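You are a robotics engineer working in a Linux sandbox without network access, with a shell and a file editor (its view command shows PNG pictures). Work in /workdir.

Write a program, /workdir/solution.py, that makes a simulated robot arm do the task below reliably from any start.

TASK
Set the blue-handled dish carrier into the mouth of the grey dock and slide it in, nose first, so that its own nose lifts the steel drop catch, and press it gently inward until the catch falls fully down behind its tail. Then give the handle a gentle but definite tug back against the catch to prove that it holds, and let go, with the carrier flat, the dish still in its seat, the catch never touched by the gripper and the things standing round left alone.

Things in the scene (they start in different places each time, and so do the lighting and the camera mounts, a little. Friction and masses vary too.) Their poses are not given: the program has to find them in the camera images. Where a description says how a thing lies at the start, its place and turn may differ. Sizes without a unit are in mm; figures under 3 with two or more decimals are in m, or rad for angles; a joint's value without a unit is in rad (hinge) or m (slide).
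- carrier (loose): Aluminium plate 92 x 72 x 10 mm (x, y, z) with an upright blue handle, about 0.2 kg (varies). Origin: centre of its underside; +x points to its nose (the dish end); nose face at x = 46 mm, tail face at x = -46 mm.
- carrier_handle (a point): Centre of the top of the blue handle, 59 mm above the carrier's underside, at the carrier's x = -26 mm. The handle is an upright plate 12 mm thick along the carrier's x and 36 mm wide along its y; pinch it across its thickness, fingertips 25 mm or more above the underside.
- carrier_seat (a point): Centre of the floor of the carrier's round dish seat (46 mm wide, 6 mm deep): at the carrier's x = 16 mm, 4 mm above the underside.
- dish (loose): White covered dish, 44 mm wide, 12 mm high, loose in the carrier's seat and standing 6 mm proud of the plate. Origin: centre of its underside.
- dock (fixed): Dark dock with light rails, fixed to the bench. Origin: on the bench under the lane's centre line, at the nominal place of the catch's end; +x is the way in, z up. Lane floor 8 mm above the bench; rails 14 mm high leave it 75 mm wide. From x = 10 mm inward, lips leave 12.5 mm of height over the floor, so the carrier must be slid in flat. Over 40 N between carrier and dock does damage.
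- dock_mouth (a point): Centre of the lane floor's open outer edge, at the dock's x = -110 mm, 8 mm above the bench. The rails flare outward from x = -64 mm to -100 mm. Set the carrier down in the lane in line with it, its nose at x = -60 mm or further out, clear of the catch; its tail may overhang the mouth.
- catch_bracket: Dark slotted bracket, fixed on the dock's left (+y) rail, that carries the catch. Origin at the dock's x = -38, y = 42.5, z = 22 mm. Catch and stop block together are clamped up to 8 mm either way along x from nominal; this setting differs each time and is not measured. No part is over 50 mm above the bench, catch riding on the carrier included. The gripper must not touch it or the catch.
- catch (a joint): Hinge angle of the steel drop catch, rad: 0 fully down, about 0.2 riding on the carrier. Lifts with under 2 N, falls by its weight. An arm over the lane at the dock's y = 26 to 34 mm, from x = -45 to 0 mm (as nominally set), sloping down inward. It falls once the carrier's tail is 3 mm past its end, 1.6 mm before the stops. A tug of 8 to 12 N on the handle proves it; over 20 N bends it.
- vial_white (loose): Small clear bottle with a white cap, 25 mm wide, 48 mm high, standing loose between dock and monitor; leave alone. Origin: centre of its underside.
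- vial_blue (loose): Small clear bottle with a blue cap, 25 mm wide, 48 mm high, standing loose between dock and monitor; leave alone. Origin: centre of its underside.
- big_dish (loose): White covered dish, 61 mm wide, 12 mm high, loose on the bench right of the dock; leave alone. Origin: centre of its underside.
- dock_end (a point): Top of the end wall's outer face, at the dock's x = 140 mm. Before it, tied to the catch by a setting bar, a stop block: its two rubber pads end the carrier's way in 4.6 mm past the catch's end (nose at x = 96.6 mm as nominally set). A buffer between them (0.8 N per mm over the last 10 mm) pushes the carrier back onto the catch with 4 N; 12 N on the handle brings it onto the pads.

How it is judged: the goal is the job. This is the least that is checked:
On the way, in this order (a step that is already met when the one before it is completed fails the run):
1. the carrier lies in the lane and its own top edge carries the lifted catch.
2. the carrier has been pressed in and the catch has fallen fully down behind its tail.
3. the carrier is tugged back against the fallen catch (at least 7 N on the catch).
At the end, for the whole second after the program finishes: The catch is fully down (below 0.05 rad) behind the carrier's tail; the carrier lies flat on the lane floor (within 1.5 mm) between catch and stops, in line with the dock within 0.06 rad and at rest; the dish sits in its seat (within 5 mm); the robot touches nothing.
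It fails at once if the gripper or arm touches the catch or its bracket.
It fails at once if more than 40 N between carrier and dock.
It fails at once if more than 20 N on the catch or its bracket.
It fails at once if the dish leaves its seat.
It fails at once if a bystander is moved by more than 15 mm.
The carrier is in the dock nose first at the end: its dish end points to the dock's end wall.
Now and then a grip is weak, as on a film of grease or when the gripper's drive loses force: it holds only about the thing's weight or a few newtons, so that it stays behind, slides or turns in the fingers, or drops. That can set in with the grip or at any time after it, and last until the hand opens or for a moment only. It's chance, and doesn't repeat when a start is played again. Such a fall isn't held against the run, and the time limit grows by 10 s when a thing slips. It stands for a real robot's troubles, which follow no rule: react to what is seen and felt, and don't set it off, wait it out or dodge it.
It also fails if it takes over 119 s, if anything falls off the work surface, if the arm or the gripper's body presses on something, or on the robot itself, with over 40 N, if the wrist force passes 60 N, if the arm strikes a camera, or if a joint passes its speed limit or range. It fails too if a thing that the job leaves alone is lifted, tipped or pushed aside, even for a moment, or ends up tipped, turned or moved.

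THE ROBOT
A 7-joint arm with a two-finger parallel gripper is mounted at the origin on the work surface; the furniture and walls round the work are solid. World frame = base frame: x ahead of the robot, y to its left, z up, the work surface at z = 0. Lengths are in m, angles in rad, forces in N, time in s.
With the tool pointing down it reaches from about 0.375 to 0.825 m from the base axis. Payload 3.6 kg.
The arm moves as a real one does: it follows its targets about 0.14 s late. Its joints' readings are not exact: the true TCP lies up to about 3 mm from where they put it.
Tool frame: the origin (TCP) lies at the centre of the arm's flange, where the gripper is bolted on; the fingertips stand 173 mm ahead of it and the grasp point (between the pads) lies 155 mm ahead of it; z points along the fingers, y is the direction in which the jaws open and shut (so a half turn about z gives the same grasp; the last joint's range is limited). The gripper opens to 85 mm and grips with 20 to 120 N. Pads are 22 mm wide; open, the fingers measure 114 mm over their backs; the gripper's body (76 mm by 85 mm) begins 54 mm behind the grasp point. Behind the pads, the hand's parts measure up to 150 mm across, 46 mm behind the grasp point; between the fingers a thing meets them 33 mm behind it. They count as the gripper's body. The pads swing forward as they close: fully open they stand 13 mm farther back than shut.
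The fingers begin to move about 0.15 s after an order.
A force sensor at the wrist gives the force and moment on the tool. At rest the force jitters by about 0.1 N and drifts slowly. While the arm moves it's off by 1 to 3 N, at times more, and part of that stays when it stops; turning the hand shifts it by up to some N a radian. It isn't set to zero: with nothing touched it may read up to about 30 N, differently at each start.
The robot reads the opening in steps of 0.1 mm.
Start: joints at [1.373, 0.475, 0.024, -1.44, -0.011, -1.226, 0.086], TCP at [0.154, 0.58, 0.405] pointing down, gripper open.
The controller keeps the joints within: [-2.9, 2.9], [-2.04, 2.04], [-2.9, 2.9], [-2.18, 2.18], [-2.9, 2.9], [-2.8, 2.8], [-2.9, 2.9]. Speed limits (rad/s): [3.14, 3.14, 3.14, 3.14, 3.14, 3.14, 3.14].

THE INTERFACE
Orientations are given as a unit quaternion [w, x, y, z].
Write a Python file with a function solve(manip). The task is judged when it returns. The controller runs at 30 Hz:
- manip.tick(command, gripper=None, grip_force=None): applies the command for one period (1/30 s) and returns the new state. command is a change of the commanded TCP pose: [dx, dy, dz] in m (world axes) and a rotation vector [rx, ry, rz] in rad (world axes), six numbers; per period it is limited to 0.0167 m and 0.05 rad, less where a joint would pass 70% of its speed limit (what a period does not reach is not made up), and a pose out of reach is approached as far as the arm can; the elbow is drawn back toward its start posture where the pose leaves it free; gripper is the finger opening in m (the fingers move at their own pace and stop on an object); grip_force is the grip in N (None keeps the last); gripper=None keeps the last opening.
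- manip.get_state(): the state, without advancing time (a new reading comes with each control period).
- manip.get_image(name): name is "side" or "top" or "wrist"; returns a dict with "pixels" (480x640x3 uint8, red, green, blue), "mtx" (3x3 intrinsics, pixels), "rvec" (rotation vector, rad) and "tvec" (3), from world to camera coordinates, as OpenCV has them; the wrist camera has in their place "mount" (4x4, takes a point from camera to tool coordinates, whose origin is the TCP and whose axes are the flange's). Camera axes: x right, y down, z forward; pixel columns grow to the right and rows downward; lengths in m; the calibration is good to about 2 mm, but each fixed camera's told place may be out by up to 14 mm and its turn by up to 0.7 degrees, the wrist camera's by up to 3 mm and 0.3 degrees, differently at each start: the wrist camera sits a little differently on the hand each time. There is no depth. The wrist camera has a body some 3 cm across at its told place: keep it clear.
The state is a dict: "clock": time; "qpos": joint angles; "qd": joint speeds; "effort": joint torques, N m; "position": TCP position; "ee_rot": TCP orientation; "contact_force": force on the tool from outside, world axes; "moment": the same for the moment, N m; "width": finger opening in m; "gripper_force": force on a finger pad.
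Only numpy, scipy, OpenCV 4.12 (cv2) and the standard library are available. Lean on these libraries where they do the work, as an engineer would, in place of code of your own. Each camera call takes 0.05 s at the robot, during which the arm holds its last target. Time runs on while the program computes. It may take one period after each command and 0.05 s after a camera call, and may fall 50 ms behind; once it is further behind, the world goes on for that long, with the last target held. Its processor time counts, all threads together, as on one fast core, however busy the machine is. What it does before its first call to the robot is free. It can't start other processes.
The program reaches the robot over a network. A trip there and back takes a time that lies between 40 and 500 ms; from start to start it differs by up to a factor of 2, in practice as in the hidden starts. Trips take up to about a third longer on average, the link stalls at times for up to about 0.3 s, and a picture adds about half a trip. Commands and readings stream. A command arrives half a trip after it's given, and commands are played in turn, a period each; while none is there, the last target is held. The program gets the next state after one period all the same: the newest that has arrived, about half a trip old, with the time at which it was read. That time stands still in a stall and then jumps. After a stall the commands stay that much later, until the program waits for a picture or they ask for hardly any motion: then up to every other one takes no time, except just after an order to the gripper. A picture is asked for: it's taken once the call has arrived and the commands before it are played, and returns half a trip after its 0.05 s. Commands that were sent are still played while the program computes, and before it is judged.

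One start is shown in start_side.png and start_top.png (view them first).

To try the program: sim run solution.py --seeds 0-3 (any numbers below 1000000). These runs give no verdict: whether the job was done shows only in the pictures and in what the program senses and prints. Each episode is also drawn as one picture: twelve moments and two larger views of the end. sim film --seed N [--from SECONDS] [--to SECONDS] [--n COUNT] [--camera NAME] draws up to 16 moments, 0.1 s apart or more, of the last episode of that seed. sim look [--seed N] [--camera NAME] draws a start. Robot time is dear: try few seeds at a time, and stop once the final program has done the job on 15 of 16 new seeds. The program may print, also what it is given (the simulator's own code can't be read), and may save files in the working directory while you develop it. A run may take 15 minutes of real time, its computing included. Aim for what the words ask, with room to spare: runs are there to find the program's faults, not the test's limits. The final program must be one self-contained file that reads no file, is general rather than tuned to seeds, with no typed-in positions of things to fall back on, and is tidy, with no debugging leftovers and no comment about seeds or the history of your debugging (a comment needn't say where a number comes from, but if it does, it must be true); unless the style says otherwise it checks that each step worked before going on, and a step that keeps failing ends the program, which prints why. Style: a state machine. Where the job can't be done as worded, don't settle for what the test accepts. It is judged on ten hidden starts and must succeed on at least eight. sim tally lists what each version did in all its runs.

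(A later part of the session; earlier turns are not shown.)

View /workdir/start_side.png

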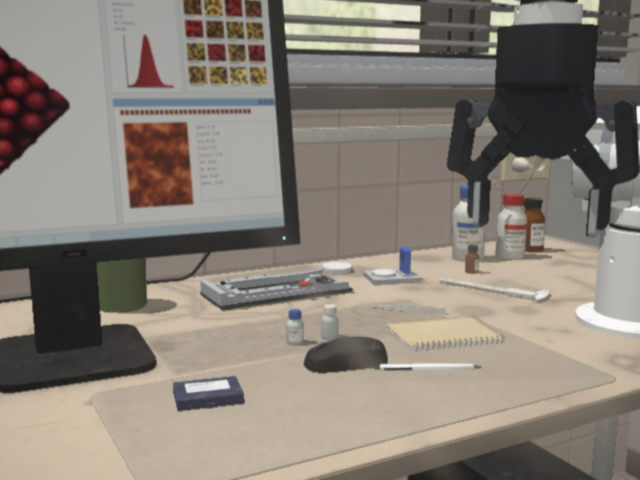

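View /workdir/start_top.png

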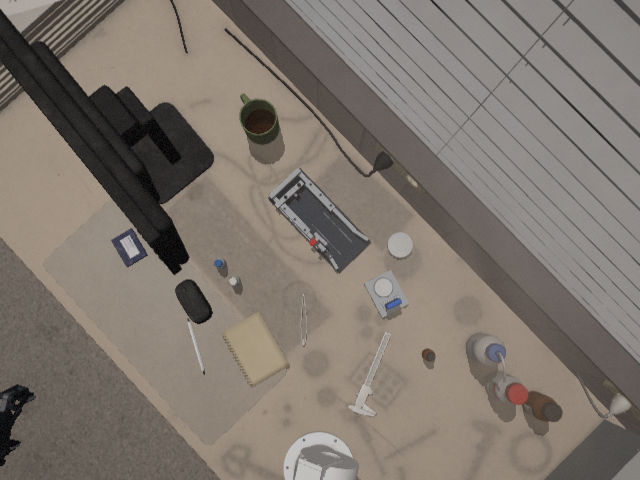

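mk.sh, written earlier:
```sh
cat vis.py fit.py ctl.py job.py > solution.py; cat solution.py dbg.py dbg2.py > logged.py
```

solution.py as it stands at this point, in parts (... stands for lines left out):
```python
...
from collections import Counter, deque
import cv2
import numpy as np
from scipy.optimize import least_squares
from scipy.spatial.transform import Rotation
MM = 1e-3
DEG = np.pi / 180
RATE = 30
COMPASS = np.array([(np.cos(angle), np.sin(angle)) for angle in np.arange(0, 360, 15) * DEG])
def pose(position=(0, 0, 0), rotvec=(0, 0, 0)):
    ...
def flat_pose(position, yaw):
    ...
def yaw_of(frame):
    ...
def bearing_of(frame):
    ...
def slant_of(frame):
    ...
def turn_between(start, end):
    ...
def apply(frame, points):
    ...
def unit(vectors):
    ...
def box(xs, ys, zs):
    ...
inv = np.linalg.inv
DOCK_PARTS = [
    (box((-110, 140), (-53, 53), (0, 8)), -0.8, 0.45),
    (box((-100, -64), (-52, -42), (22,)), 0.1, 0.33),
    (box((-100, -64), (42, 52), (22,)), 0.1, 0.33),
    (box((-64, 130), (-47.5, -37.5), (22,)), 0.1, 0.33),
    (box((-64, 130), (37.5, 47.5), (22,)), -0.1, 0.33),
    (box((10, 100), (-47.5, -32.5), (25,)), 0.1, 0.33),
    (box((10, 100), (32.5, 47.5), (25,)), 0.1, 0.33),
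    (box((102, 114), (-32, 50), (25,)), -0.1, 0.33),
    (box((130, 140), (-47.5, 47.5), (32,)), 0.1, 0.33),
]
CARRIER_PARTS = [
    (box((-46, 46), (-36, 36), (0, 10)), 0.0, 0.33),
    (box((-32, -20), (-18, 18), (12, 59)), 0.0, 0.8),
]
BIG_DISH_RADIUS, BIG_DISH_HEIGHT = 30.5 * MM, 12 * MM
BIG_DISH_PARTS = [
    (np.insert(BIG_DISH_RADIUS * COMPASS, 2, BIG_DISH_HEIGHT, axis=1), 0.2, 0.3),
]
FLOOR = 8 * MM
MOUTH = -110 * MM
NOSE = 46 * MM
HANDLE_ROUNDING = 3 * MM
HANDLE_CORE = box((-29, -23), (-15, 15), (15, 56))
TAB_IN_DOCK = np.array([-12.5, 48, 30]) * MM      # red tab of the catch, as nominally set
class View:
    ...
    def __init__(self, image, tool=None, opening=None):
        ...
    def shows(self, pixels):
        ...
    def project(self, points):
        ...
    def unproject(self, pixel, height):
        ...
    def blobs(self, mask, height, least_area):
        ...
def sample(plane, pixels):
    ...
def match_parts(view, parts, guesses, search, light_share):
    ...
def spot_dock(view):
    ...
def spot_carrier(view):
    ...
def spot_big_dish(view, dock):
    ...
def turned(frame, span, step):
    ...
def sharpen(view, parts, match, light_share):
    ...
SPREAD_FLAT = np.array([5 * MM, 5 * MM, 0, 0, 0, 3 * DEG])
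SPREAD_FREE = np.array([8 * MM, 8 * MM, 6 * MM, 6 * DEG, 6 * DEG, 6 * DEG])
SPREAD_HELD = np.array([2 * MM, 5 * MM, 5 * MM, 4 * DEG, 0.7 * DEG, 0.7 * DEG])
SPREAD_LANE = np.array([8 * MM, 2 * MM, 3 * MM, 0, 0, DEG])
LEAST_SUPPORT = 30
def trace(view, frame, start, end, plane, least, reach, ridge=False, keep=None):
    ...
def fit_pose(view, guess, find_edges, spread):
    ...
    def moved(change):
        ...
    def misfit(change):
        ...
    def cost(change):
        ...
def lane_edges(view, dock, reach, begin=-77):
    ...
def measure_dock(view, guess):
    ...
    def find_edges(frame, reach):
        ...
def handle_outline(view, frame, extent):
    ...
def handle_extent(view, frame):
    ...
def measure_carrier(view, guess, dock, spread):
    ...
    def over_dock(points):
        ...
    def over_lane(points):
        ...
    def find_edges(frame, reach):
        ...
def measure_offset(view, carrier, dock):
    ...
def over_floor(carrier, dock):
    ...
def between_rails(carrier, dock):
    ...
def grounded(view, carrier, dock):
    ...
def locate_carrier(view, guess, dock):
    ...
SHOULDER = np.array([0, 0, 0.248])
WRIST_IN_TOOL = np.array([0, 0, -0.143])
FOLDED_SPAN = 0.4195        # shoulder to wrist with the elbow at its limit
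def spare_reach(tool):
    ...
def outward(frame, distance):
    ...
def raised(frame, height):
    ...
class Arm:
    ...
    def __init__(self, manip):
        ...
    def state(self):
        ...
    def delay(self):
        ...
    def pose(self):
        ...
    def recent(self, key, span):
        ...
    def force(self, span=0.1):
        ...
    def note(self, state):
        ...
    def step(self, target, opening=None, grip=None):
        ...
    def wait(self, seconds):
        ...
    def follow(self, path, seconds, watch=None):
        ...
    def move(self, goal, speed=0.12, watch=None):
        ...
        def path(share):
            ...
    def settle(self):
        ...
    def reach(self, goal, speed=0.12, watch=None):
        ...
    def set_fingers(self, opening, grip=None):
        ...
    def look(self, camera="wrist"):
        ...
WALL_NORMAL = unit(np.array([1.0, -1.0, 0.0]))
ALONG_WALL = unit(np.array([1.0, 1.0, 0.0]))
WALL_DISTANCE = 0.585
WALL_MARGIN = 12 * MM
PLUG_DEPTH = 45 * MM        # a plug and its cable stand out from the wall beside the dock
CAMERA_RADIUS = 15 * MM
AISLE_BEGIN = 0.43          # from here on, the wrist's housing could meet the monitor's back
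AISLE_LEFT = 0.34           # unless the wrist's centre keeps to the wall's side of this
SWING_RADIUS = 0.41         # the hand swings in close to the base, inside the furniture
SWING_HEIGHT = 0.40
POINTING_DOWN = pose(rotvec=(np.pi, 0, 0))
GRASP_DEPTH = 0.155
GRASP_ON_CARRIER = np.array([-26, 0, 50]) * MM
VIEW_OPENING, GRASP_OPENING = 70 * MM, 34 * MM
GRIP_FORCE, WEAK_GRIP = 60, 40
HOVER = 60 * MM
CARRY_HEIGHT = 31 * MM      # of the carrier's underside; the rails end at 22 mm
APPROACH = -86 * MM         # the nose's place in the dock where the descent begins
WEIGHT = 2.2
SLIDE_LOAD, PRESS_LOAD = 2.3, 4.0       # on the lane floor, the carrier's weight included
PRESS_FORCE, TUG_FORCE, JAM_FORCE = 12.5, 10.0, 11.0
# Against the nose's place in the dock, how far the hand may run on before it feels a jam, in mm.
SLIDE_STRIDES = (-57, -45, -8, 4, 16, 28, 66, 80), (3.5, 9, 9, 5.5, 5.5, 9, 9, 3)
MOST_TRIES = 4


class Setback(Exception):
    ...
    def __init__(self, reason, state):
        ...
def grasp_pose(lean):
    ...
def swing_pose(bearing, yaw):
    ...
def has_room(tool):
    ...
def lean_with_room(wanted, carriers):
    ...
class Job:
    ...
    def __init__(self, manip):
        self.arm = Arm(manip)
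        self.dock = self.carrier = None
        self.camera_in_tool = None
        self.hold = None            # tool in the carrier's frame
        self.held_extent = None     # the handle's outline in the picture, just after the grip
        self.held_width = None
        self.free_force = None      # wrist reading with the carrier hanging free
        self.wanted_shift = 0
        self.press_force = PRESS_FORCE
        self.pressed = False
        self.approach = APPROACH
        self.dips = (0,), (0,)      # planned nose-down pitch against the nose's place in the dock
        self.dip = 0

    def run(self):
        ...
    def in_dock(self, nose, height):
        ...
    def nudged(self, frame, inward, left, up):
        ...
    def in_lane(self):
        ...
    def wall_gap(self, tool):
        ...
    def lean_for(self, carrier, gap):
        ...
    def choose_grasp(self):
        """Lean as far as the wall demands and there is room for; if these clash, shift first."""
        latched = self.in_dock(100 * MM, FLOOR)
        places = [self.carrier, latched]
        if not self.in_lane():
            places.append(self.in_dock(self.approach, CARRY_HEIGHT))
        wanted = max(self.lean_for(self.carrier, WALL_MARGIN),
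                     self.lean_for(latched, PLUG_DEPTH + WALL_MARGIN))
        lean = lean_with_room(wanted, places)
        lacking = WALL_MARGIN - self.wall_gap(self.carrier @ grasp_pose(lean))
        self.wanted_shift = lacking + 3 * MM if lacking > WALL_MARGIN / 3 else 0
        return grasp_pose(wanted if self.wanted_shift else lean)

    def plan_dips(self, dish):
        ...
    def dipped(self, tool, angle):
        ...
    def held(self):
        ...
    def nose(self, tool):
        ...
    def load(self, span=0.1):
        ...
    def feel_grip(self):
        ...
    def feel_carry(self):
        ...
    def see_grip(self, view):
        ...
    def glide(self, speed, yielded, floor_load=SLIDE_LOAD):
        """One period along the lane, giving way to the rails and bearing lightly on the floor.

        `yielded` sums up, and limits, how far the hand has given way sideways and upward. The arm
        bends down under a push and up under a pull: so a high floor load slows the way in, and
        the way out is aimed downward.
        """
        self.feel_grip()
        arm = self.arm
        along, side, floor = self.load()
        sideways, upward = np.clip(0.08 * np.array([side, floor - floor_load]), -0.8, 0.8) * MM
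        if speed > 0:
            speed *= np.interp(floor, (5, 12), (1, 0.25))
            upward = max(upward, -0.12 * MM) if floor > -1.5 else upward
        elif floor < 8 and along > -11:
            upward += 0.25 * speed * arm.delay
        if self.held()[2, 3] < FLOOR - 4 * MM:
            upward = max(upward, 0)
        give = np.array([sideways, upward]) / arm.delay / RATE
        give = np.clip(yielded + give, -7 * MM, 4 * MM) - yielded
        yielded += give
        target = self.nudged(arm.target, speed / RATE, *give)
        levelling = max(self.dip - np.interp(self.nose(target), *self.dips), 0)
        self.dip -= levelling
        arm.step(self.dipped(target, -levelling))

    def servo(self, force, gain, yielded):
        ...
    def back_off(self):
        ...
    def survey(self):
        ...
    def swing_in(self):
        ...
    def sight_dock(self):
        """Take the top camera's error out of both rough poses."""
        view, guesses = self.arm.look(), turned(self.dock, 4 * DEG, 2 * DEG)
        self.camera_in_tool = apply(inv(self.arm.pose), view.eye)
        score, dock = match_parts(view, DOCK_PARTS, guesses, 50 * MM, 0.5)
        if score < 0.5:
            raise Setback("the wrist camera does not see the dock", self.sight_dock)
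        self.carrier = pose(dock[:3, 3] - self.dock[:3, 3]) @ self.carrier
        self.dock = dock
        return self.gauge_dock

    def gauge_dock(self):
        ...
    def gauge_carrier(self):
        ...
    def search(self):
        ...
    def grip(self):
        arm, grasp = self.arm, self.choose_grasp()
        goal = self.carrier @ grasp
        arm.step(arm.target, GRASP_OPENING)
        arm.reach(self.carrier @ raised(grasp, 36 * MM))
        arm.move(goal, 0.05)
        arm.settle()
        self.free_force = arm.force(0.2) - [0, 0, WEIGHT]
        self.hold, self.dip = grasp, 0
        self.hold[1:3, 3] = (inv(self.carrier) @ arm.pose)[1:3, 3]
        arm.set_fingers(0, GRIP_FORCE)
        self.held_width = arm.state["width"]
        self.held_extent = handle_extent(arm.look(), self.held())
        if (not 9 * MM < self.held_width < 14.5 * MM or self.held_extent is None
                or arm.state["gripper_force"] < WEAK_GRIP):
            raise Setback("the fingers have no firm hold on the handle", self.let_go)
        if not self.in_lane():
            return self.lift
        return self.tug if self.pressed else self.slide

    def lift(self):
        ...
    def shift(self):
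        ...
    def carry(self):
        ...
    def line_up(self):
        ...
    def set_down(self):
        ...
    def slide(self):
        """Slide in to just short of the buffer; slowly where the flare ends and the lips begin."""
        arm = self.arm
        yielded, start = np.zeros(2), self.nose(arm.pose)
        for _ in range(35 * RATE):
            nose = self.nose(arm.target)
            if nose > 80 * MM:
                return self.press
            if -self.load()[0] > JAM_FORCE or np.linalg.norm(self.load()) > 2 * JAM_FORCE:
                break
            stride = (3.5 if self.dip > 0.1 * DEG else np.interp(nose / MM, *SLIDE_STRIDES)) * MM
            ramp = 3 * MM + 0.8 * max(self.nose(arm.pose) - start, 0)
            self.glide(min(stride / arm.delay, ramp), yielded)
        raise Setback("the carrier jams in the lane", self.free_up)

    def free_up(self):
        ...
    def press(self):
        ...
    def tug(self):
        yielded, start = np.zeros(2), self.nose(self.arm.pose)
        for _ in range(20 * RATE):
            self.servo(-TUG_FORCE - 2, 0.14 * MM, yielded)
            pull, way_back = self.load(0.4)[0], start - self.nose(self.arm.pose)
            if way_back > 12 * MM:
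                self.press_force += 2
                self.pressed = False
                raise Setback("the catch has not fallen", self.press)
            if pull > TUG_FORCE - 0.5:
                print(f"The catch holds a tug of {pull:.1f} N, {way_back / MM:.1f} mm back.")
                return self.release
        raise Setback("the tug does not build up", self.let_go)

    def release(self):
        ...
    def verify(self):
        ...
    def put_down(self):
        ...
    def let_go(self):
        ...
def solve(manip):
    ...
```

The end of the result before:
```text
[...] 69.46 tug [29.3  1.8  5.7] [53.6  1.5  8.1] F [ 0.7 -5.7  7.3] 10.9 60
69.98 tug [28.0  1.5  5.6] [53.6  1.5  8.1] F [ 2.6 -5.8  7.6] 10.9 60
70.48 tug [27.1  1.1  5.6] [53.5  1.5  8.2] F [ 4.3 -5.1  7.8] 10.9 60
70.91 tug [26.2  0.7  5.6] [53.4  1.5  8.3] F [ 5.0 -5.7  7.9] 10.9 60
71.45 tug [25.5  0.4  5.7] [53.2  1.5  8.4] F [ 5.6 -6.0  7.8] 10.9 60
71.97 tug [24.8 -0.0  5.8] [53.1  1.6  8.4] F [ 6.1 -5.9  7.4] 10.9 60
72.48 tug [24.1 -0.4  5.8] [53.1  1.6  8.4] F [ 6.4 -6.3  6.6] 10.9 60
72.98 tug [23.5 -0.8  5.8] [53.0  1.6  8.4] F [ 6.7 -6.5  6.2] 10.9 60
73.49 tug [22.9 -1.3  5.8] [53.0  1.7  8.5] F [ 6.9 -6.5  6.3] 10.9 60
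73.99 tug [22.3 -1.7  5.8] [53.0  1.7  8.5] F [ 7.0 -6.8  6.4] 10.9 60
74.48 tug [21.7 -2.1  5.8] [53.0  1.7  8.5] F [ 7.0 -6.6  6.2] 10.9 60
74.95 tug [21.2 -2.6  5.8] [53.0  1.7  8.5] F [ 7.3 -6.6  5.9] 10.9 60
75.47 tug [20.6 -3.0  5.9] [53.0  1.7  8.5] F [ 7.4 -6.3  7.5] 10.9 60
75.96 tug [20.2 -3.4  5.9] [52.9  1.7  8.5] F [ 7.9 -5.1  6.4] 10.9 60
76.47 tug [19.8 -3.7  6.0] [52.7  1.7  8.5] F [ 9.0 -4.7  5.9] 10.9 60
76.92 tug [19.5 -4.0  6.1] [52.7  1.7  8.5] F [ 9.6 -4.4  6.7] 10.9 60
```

```bash
cd /workdir; python3 - <<'E'
def rep(s,a,b):
    assert a in s,a; return s.replace(a,b)
s=open('job.py').read()
s=rep(s,"        self.wanted_shift = 0\n","        self.wanted_shift = 0\n        self.lean_lacking = False   # the grip must be changed in the lane, to clear the plug\n")
s=rep(s,'''        if not self.in_lane():
            return self.lift
''','''        plug_gap = self.wall_gap(self.in_dock(LATCHED, FLOOR) @ self.hold) - PLUG_DEPTH
        self.lean_lacking = plug_gap < 0 and not self.in_lane()
        if not self.in_lane():
            return self.lift
''')
s=rep(s,"self.in_dock(100 * MM, FLOOR)","self.in_dock(LATCHED, FLOOR)")
s=rep(s,"WEIGHT = 2.2\n","LATCHED = 100 * MM          # and, roughly, where its way ends\nWEIGHT = 2.2\n")
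s=rep(s,'''                return self.press
            if -self''','''                return self.press
            if self.lean_lacking and nose > -35 * MM and self.dip < 0.1 * DEG:
                arm.settle()
                return self.let_go
            if -self''')
s=rep(s,"            upward += 0.25 * speed * arm.delay\n","            upward += 0.25 * speed * arm.delay\n            sideways += 0.2 * speed * arm.delay * (side < 0)\n")
s=rep(s,"the way out is aimed downward.","the way out is aimed downward and off the left rail.")
s=rep(s,"np.clip(yielded + give, -7 * MM, 4 * MM)","np.clip(yielded + give, (-10 * MM, -7 * MM), 4 * MM)")
s=rep(s,"self.servo(-TUG_FORCE - 2,","self.servo(-TUG_FORCE - 2.5,"); s=rep(s,"pull > TUG_FORCE - 0.5","pull > TUG_FORCE")
s=rep(s,"2.3, 4.0 ","2.3, 3.5 ")
s=rep(s,'''        self.dips = (0,), (0,)      # planned nose-down pitch against the nose's place in the dock
        self.dip = 0
''','''        self.dips = (0,), (0,)      # planned nose-down pitch against the nose's place in the dock
        self.dip = 0                # the pitch commanded now
''')
open('job.py','w').write(s)
E
sh mk.sh; awk 'length>100' solution.py; sim run logged.py --seeds 106; sim run logged.py --seeds 0
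```

```text
seed 106: ran (90.14 s, 0.7 s of it while the program computed)
  peaks (forces smoothed over 0.04 s; joint_speed as a share of its limit): {'wrist_N': 15.81, 'joint_speed': 0.24}
  printed:
    The catch holds a tug of 10.0 N, 6.1 mm back.
    Done: the carrier lies in the lane, its tail 0.4 mm from the catch.
    survey 0 sight_dock 6 gauge_dock 7 gauge_carrier 11 grip 14 lift 19 carry 21 line_up 26 <-0.0> set_down 27 slide 35 let_go 49 gauge_carrier 51 grip 54 slide 59 press 66 tug 77 release 84 let_go 85 verify 87 [[-0.064, -0.054, 0.016], [0.085, 0.076, 0.0]]
    trip 0.34 lean 16 q4 -2.135 gap 0.015
    set_down [-0.7 -0.9 -0.3]..[0.4 0.2 1.9] | slide [-5.7 -1.7 -0.7]..[0.3 2.7 8.5] | press [-14.1  -0.3  -0.6]..[0.  3.2 8.3] | tug [-14.5  -5.   -5. ]..[10.5  4.4 10.9] | release [10.5  1.2  1.1]..[11.6  4.3  4.3] | verify [-0.5 -1.   1.6]..[0.5 0.2 3.2]
    /workdir/d/r537349.pkl
seed 106 drawn, picture: /workdir/pics/film_23_106.png
1 run
seed 0: ran (86.62 s, 0.62 s of it while the program computed)
  peaks (forces smoothed over 0.04 s; joint_speed as a share of its limit): {'wrist_N': 16.45, 'joint_speed': 0.24}
  printed:
    The catch holds a tug of 10.0 N, 5.9 mm back.
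    Done: the carrier lies in the lane, its tail 0.3 mm from the catch.
    survey 0 sight_dock 6 gauge_dock 7 gauge_carrier 12 grip 16 lift 23 carry 25 line_up 30 <-1.6> <-0.4> set_down 33 slide 41 press 59 tug 70 release 80 let_go 81 verify 83 [[0], [0]]
    trip 0.47 lean 0 q4 -2.000 gap 0.018
    set_down [-1.1 -0.7 -0.4]..[0.5 1.  2.4] | slide [-5.6 -2.1 -1.2]..[0.5 4.1 9.9] | press [-14.2  -2.4  -1.1]..[-0.   3.9  8.3] | tug [-14.4  -6.3  -5.5]..[10.5  3.7 11.3] | release [10.  -5.9  3.6]..[10.7 -5.2  4.3] | verify [-0.5 -0.9  1.5]..[0.7 0.5 2.7]
    /workdir/d/r541418.pkl
seed 0 drawn, picture: /workdir/pics/film_24_0.png
1 run
```

```bash
cd /workdir; sim run solution.py --seeds 200-207
```

```text
seed 200: ran (73.58 s, 0.62 s of it while the program computed)
  peaks (forces smoothed over 0.04 s; joint_speed as a share of its limit): {'wrist_N': 16.41, 'joint_speed': 0.24}
  printed:
    The catch holds a tug of 10.0 N, 5.8 mm back.
    Done: the carrier lies in the lane, its tail 0.2 mm from the catch.
seed 201: ran (85.01 s, 1.07 s of it while the program computed)
  peaks (forces smoothed over 0.04 s; joint_speed as a share of its limit): {'wrist_N': 15.07, 'joint_speed': 0.24}
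  printed:
    The catch holds a tug of 10.0 N, 6.0 mm back.
    Done: the carrier lies in the lane, its tail 0.3 mm from the catch.
seed 202: ran (82.39 s, 0.52 s of it while the program computed)
  peaks (forces smoothed over 0.04 s; joint_speed as a share of its limit): {'wrist_N': 15.94, 'joint_speed': 0.24}
  printed:
    The catch holds a tug of 10.0 N, 5.8 mm back.
    Done: the carrier lies in the lane, its tail 0.1 mm from the catch.
seed 203: ran (75.25 s, 0.53 s of it while the program computed)
  peaks (forces smoothed over 0.04 s; joint_speed as a share of its limit): {'wrist_N': 14.92, 'joint_speed': 0.24}
  printed:
    The catch holds a tug of 10.0 N, 5.8 mm back.
    Done: the carrier lies in the lane, its tail 0.0 mm from the catch.
seed 204: ran (66.37 s, 0.53 s of it while the program computed)
  peaks (forces smoothed over 0.04 s; joint_speed as a share of its limit): {'wrist_N': 14.69, 'joint_speed': 0.28}
  printed:
    The catch holds a tug of 10.0 N, 6.1 mm back.
    Done: the carrier lies in the lane, its tail 0.2 mm from the catch.
seed 205: ran (82.57 s, 0.92 s of it while the program computed)
  peaks (forces smoothed over 0.04 s; joint_speed as a share of its limit): {'wrist_N': 15.39, 'joint_speed': 0.23}
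  printed:
    The catch holds a tug of 10.0 N, 6.2 mm back.
    Done: the carrier lies in the lane, its tail 0.2 mm from the catch.
seed 206: ran (65.07 s, 0.47 s of it while the program computed)
  peaks (forces smoothed over 0.04 s; joint_speed as a share of its limit): {'wrist_N': 15.56, 'joint_speed': 0.24}
  printed:
    The catch holds a tug of 10.1 N, 5.8 mm back.
    Done: the carrier lies in the lane, its tail 0.4 mm from the catch.
seed 207: ran (69.61 s, 0.71 s of it while the program computed)
  peaks (forces smoothed over 0.04 s; joint_speed as a share of its limit): {'wrist_N': 15.72, 'joint_speed': 0.24}
  printed:
    The catch holds a tug of 10.0 N, 5.7 mm back.
    Done: the carrier lies in the lane, its tail 0.1 mm from the catch.
seed 200 drawn, picture: /workdir/pics/film_32_200.png
seed 201 drawn, picture: /workdir/pics/film_32_201.png
seed 202 drawn, picture: /workdir/pics/film_32_202.png
seed 203 drawn, picture: /workdir/pics/film_32_203.png
seed 204 drawn, picture: /workdir/pics/film_32_204.png
seed 205 drawn, picture: /workdir/pics/film_32_205.png
seed 206 drawn, picture: /workdir/pics/film_32_206.png
seed 207 drawn, picture: /workdir/pics/film_32_207.png
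8 run
```

```bash
cd /workdir; sim run solution.py --seeds 208-215; python3 -c "
import cv2,glob,numpy as np
F=[cv2.imread(glob.glob(f'pics/film_*_{s}.png')[0]) for s in range(200,216)]
W=[cv2.resize(f[675:,:600],(480,360)) for f in F];T=[f[760:1060,720:1120] for f in F]
cv2.imwrite('m.png',np.vstack([np.hstack(W[k:k+4]) for k in range(0,16,4)]))
cv2.imwrite('m2.png',np.vstack([np.hstack(T[k:k+4]) for k in range(0,16,4)]))"; sim tally
```

View /workdir/m.png

View /workdir/m2.png

```text
seed 208: ran (79.99 s, 0.52 s of it while the program computed)
  peaks (forces smoothed over 0.04 s; joint_speed as a share of its limit): {'wrist_N': 15.94, 'joint_speed': 0.24}
  printed:
    The catch holds a tug of 10.0 N, 6.2 mm back.
    Done: the carrier lies in the lane, its tail 0.5 mm from the catch.
seed 209: ran (70.08 s, 0.42 s of it while the program computed)
  peaks (forces smoothed over 0.04 s; joint_speed as a share of its limit): {'wrist_N': 16.09, 'joint_speed': 0.24}
  printed:
    The catch holds a tug of 10.0 N, 6.1 mm back.
    Done: the carrier lies in the lane, its tail 0.4 mm from the catch.
seed 210: ran (97.42 s, 0.74 s of it while the program computed)
  peaks (forces smoothed over 0.04 s; joint_speed as a share of its limit): {'wrist_N': 16.89, 'joint_speed': 0.24}
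  printed:
    23.4 s, grip: the fingers have no firm hold on the handle
    The catch holds a tug of 10.0 N, 5.6 mm back.
    Done: the carrier lies in the lane, its tail 0.0 mm from the catch.
seed 211: ran (71.61 s, 0.51 s of it while the program computed)
  peaks (forces smoothed over 0.04 s; joint_speed as a share of its limit): {'wrist_N': 16.31, 'joint_speed': 0.24}
  printed:
    The catch holds a tug of 10.0 N, 5.8 mm back.
    Done: the carrier lies in the lane, its tail 0.2 mm from the catch.
seed 212: ran (82.33 s, 0.58 s of it while the program computed)
  peaks (forces smoothed over 0.04 s; joint_speed as a share of its limit): {'wrist_N': 19.2, 'joint_speed': 0.24}
  printed:
    The catch holds a tug of 10.0 N, 5.7 mm back.
    Done: the carrier lies in the lane, its tail 0.5 mm from the catch.
seed 213: ran (88.18 s, 0.49 s of it while the program computed)
  peaks (forces smoothed over 0.04 s; joint_speed as a share of its limit): {'wrist_N': 15.25, 'joint_speed': 0.24}
  printed:
    20.6 s, grip: the fingers have no firm hold on the handle
    The catch holds a tug of 10.0 N, 6.0 mm back.
    Done: the carrier lies in the lane, its tail 0.3 mm from the catch.
seed 214: ran (79.62 s, 0.42 s of it while the program computed)
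  peaks (forces smoothed over 0.04 s; joint_speed as a share of its limit): {'wrist_N': 16.64, 'joint_speed': 0.24}
  printed:
    6.8 s, sight_dock: the wrist camera does not see the dock
    The catch holds a tug of 10.0 N, 6.0 mm back.
    Done: the carrier lies in the lane, its tail 0.2 mm from the catch.
seed 215: ran (67.19 s, 0.59 s of it while the program computed)
  peaks (forces smoothed over 0.04 s; joint_speed as a share of its limit): {'wrist_N': 16.01, 'joint_speed': 0.24}
  printed:
    The catch holds a tug of 10.0 N, 6.0 mm back.
    Done: the carrier lies in the lane, its tail 0.3 mm from the catch.
seed 208 drawn, picture: /workdir/pics/film_40_208.png
seed 209 drawn, picture: /workdir/pics/film_40_209.png
seed 210 drawn, picture: /workdir/pics/film_40_210.png
seed 211 drawn, picture: /workdir/pics/film_40_211.png
seed 212 drawn, picture: /workdir/pics/film_40_212.png
seed 213 drawn, picture: /workdir/pics/film_40_213.png
seed 214 drawn, picture: /workdir/pics/film_40_214.png
seed 215 drawn, picture: /workdir/pics/film_40_215.png
8 run
versions 1-1: 1 runs
version 2, p1.py: 1 runs, on seeds 0; peak wrist force 3 N, highest fall 0 mm, largest shift of a thing to be left alone 0 mm
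version 3, p2.py: 1 runs, on seeds 3; peak wrist force 14 N, highest fall 0 mm, largest shift of a thing to be left alone 0 mm
version 4, logged.py: 3 runs, on seeds 0,15,21; peak wrist force 60 N, highest fall 0 mm, largest shift of a thing to be left alone 0 mm
version 5, logged.py: 2 runs, on seeds 15,21; peak wrist force 20 N, highest fall 0 mm, largest shift of a thing to be left alone 0 mm
version 6, logged.py: 6 runs, on seeds 100-105; peak wrist force 33 N, highest fall 0 mm, largest shift of a thing to be left alone 0 mm
version 7, logged.py: 4 runs, on seeds 100-102,104; peak wrist force 22 N, highest fall 0 mm, largest shift of a thing to be left alone 0 mm
version 8, logged.py: 1 runs, on seeds 104; peak wrist force 16 N, highest fall 0 mm, largest shift of a thing to be left alone 0 mm
version 9, inj1.py: 1 runs, on seeds 106; peak wrist force 44 N, highest fall 21 mm, largest shift of a thing to be left alone 0 mm
version 10, inj2.py: 1 runs, on seeds 107; peak wrist force 15 N, highest fall 8 mm, largest shift of a thing to be left alone 0 mm
version 11, logged.py: 1 runs, on seeds 106; peak wrist force 17 N, highest fall 0 mm, largest shift of a thing to be left alone 0 mm
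version 12, logged.py: 2 runs, on seeds 0,106; peak wrist force 16 N, highest fall 0 mm, largest shift of a thing to be left alone 0 mm
version 13, solution.py as it stands: 16 runs, on seeds 200-215; peak wrist force 19 N, highest fall 0 mm, largest shift of a thing to be left alone 0 mm
```

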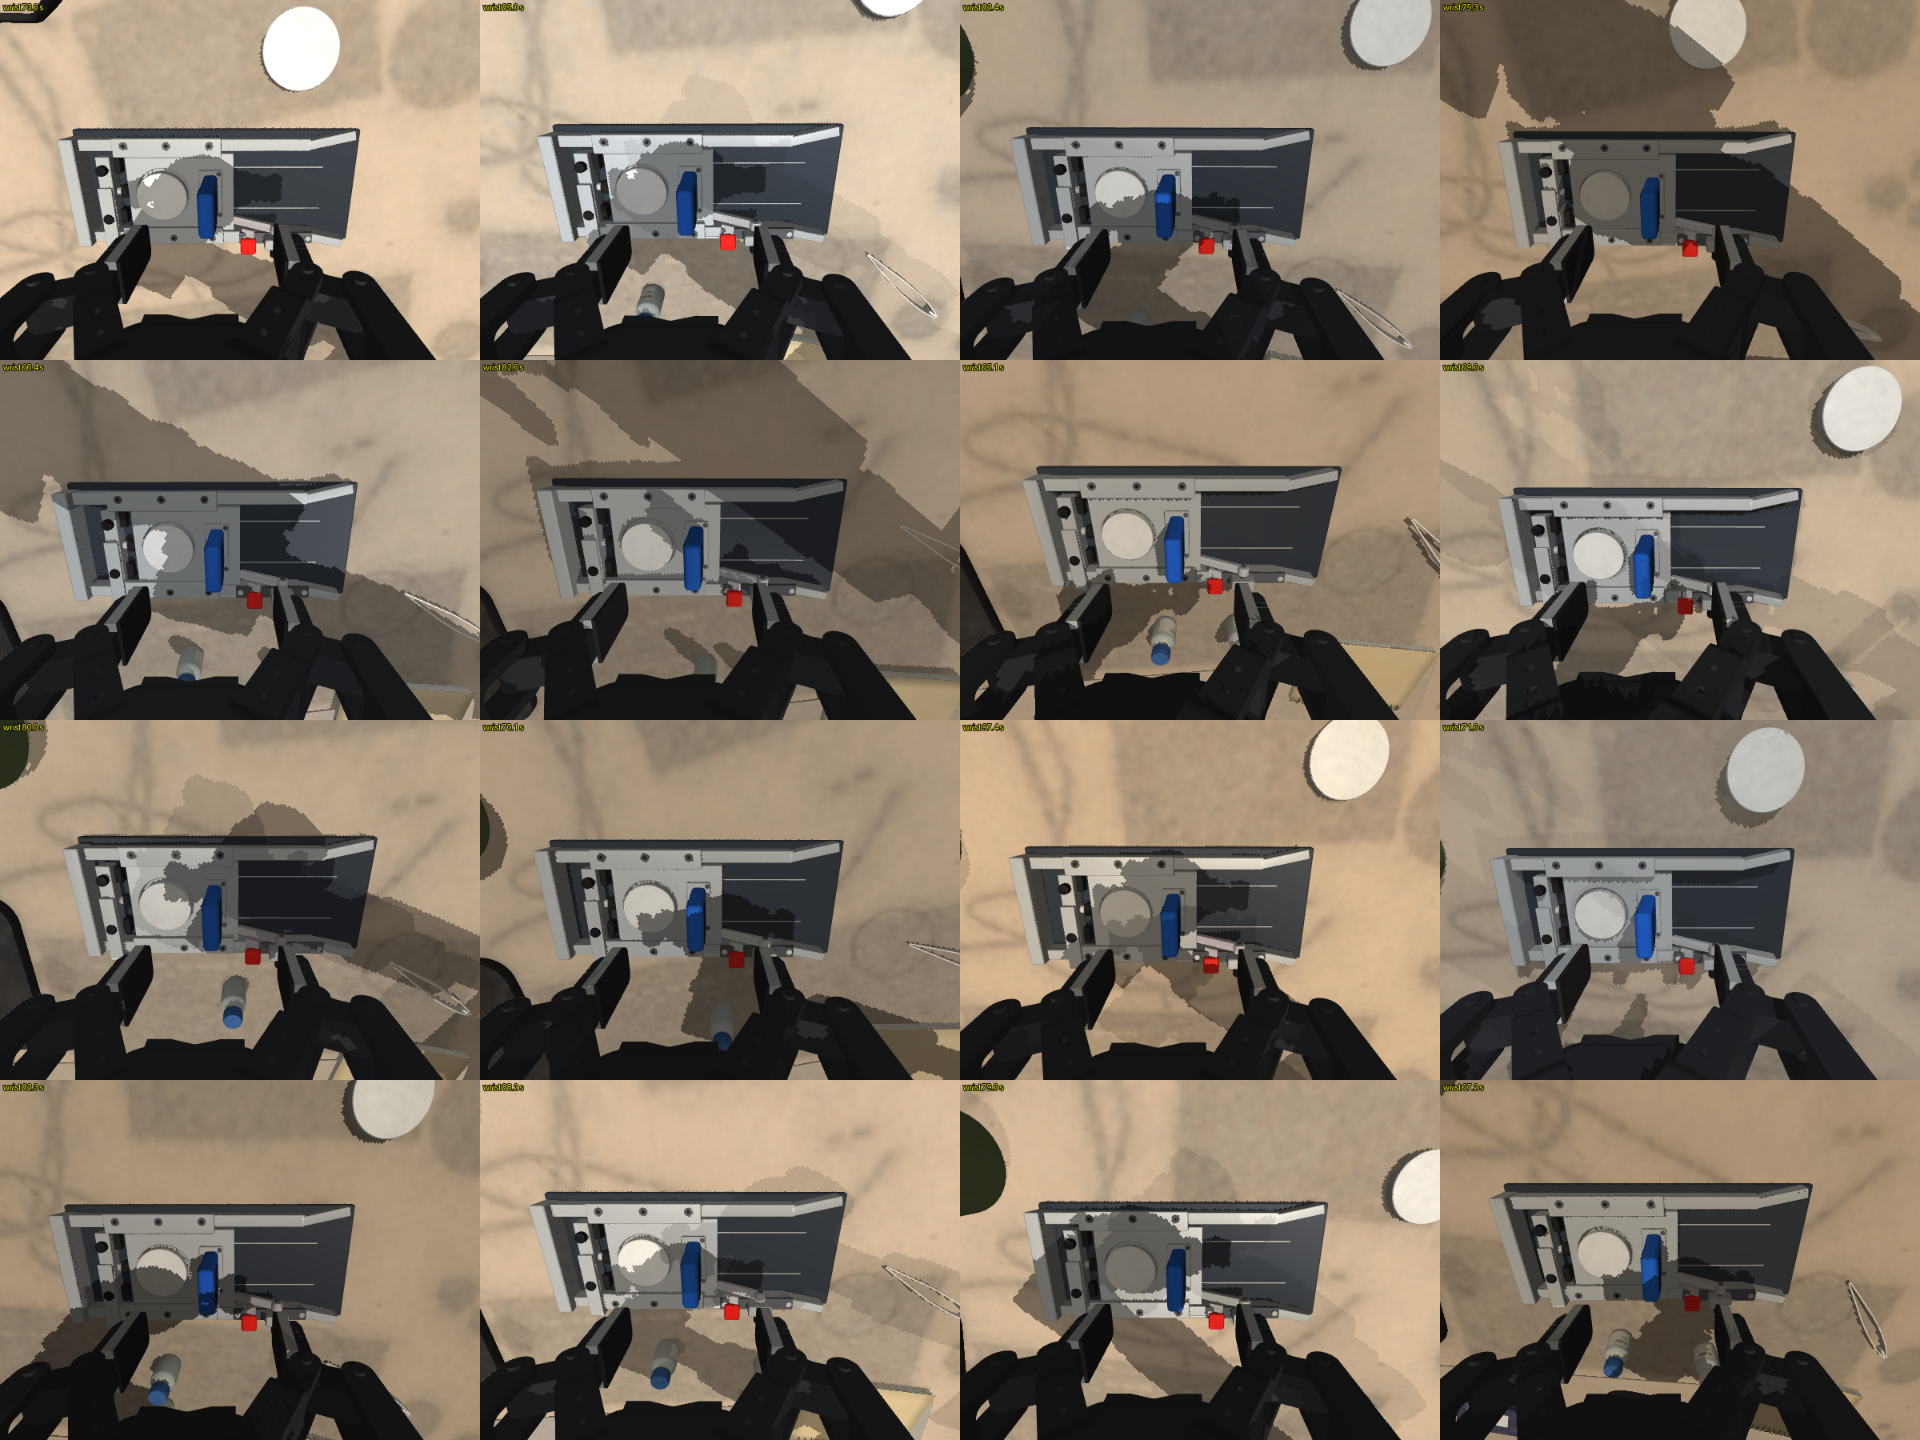

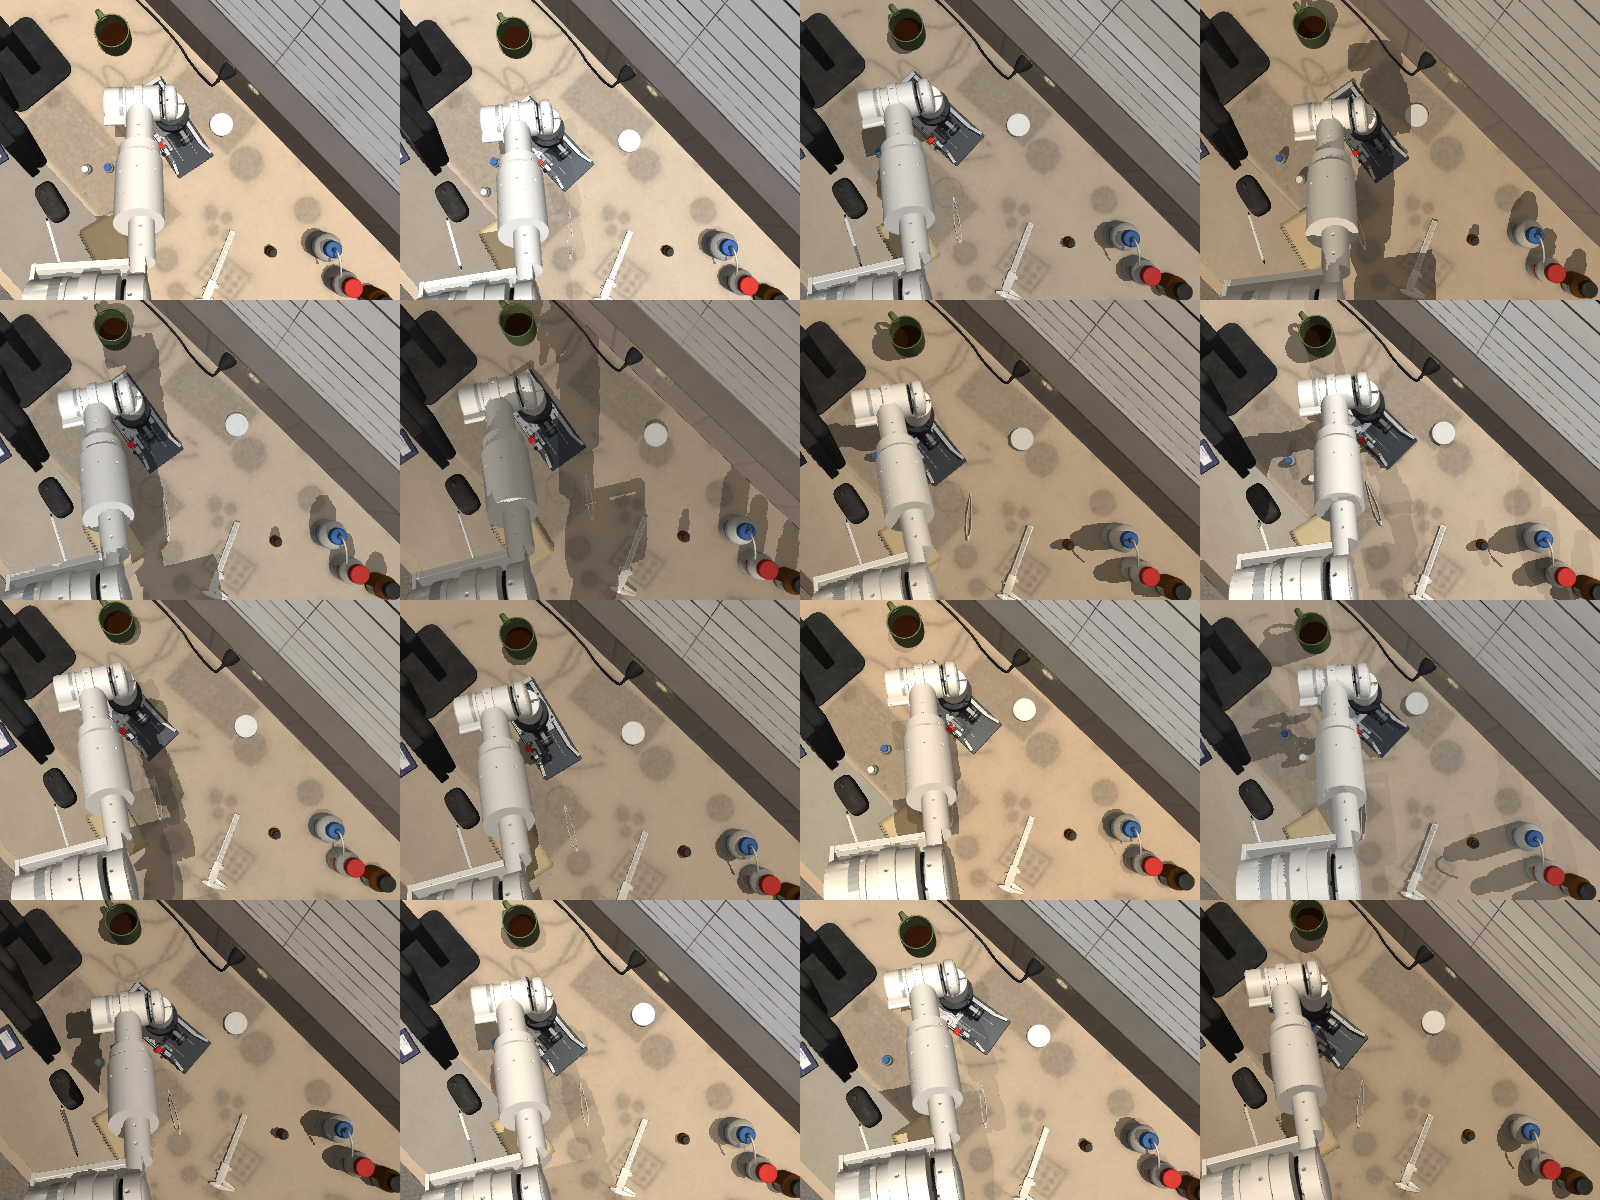

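```bash
cd /workdir; sim film --seed 214 --from 6.6 --to 12.6 --n 4 --camera wrist; cp $(ls -t pics/*|head -1) m2.png; cat > t13.py <<'E'
from solution import *
import pickle,glob
def tool(s): return pose(s['position'],Rotation.from_quat(s['ee_rot'],scalar_first=True).as_rotvec())
for f in sorted(glob.glob('d/r*')):
    D=pickle.load(open(f,'rb'));d=D['dock'];o=[]
    for k in(1,2):
        im,s,_=D['I'][k];v=View(im,tool(s),s['width']);o.append(round(match_parts(v,DOCK_PARTS,[d],.05,.5)[0],2))
        if k==1:o.append(v.project(apply(d,DOCK_PARTS[0][0])).min(0).round())
    print(f,d[:2,3].round(3),int(yaw_of(d)/DEG),o)
E
python3 t13.py
```

View /workdir/m2.png

```text
picture: /workdir/pics/part_2_214.png
d/r503153.pkl [0.57  0.145] 33 [0.81, array([-33.,  80.]), 0.85]
d/r518233.pkl [0.587 0.067] 44 [0.81, array([ 39., 162.]), 0.78]
d/r523332.pkl [0.55  0.059] 31 [0.85, array([ 7., 95.]), 0.79]
d/r523821.pkl [0.515 0.011] 31 [0.87, array([56., 86.]), 0.8]
d/r528731.pkl [0.575 0.084] 43 [0.78, array([-12.,  25.]), 0.79]
d/r531936.pkl [0.585 0.096] 38 [0.8, array([-31.,  42.]), 0.73]
d/r531981.pkl [ 0.583 -0.018] 49 [0.82, array([-1., -2.]), 0.76]
d/r536997.pkl [ 0.586 -0.014] 45 [0.82, array([-4.,  2.]), 0.78]
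d/r537349.pkl [ 0.604 -0.083] 42 [0.57, array([-24., -31.]), 0.66]
d/r541418.pkl [ 0.586 -0.015] 31 [0.79, array([-25.,  42.]), 0.81]
d/r542711.pkl [0.554 0.057] 51 [0.83, array([39.,  9.]), 0.79]
d/r556907.pkl [ 0.543 -0.044] 32 [0.86, array([32., 47.]), 0.76]
```

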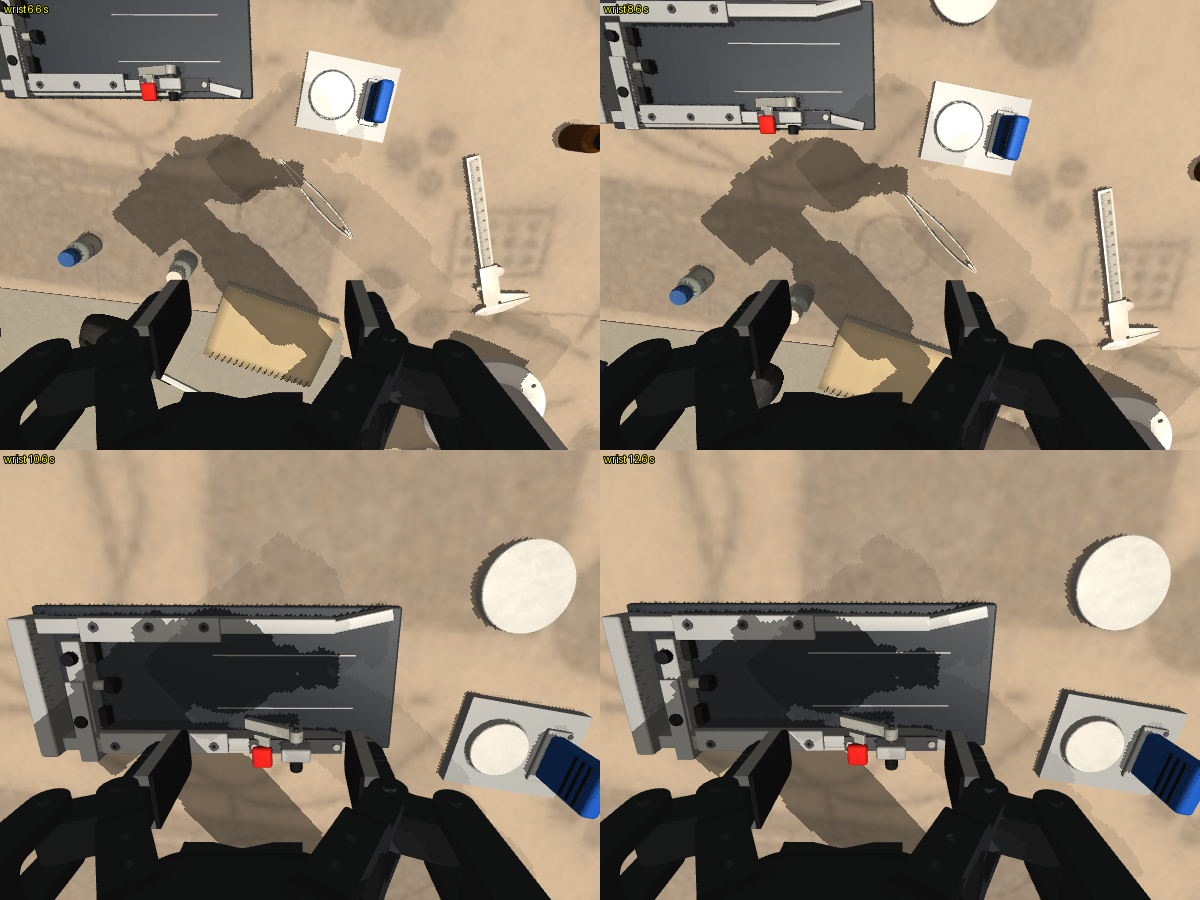

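```bash
cd /workdir; cp solution.py prev.txt; python3 - <<'E'
s=open('job.py').read()
a='''        if score < 0.5:
            raise Setback("the wrist camera does not see the dock", self.sight_dock)
'''
assert a in s
s=s.replace(a,'''        right_rail = view.project(apply(self.dock, [(0, -42 * MM, FLOOR)]))
        if score < 0.5 or not view.shows(right_rail).all():
            self.arm.move(self.nudged(self.arm.target, 0, -30 * MM, 0))
            self.arm.settle()
            raise Setback("the wrist camera does not see enough of the dock", self.sight_dock)
''')
open('job.py','w').write(s)
E
sh mk.sh; diff prev.txt solution.py; sim run solution.py --seeds 214; sim run solution.py --seeds 216; sim tally | tail -2; grep -nE "seed|pickle|open\(" solution.py
mkdir -p dev; mv an.py ctl.py dbg*.py e2.py fit.py g.py g2.py inj?.py job.py logged.py mk.sh p?.py t[0-9]*.py vis.py prev.txt d m.png m2.png top.png side.png dev/; ls
python3 -c "
import cv2,glob,os,numpy as np
cv2.imwrite('dev/m.png',np.hstack([cv2.imread(max(glob.glob(f'pics/film_*_{s}.png'),key=os.path.getmtime))[675:,:600] for s in (214,216)]))"
```

View /workdir/dev/m.png

```text
775,776c775,779
<         if score < 0.5:
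<             raise Setback("the wrist camera does not see the dock", self.sight_dock)
---
>         right_rail = view.project(apply(self.dock, [(0, -42 * MM, FLOOR)]))
>         if score < 0.5 or not view.shows(right_rail).all():
>             self.arm.move(self.nudged(self.arm.target, 0, -30 * MM, 0))
>             self.arm.settle()
>             raise Setback("the wrist camera does not see enough of the dock", self.sight_dock)
seed 214: ran (84.53 s, 0.39 s of it while the program computed)
  peaks (forces smoothed over 0.04 s; joint_speed as a share of its limit): {'wrist_N': 16.4, 'joint_speed': 0.24}
  printed:
    8.8 s, sight_dock: the wrist camera does not see enough of the dock
    The catch holds a tug of 10.0 N, 5.9 mm back.
    Done: the carrier lies in the lane, its tail 0.1 mm from the catch.
seed 214 drawn, picture: /workdir/pics/film_41_214.png
1 run
seed 216: ran (79.81 s, 0.62 s of it while the program computed)
  peaks (forces smoothed over 0.04 s; joint_speed as a share of its limit): {'wrist_N': 16.59, 'joint_speed': 0.24}
  printed:
    The catch holds a tug of 10.0 N, 5.7 mm back.
    Done: the carrier lies in the lane, its tail 0.0 mm from the catch.
seed 216 drawn, picture: /workdir/pics/film_42_216.png
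1 run
version 13, solution.py: 16 runs, on seeds 200-215; peak wrist force 19 N, highest fall 0 mm, largest shift of a thing to be left alone 0 mm
version 14, solution.py as it stands: 2 runs, on seeds 214,216; peak wrist force 17 N, highest fall 0 mm, largest shift of a thing to be left alone 0 mm
dev
pics
solution.py
start_side.png
start_top.png
```

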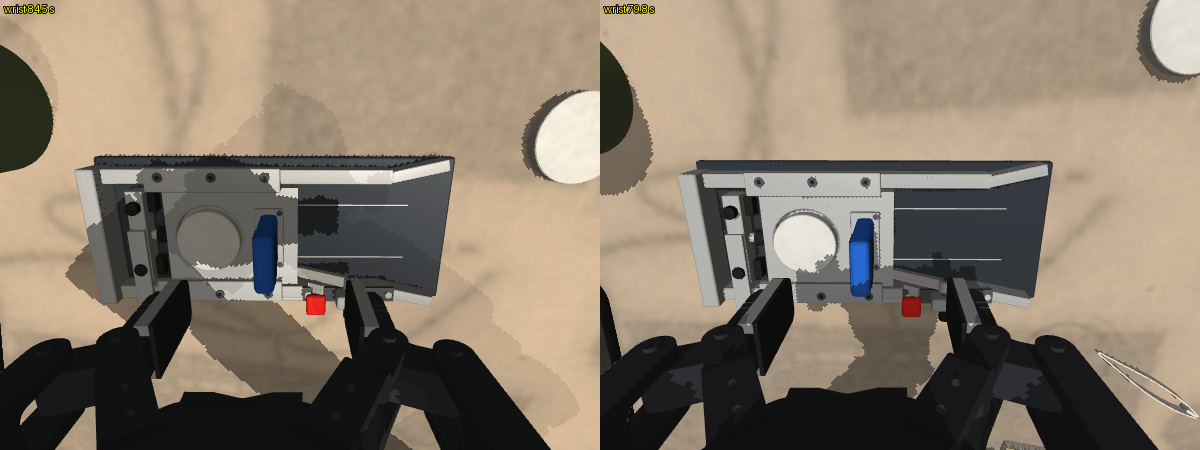

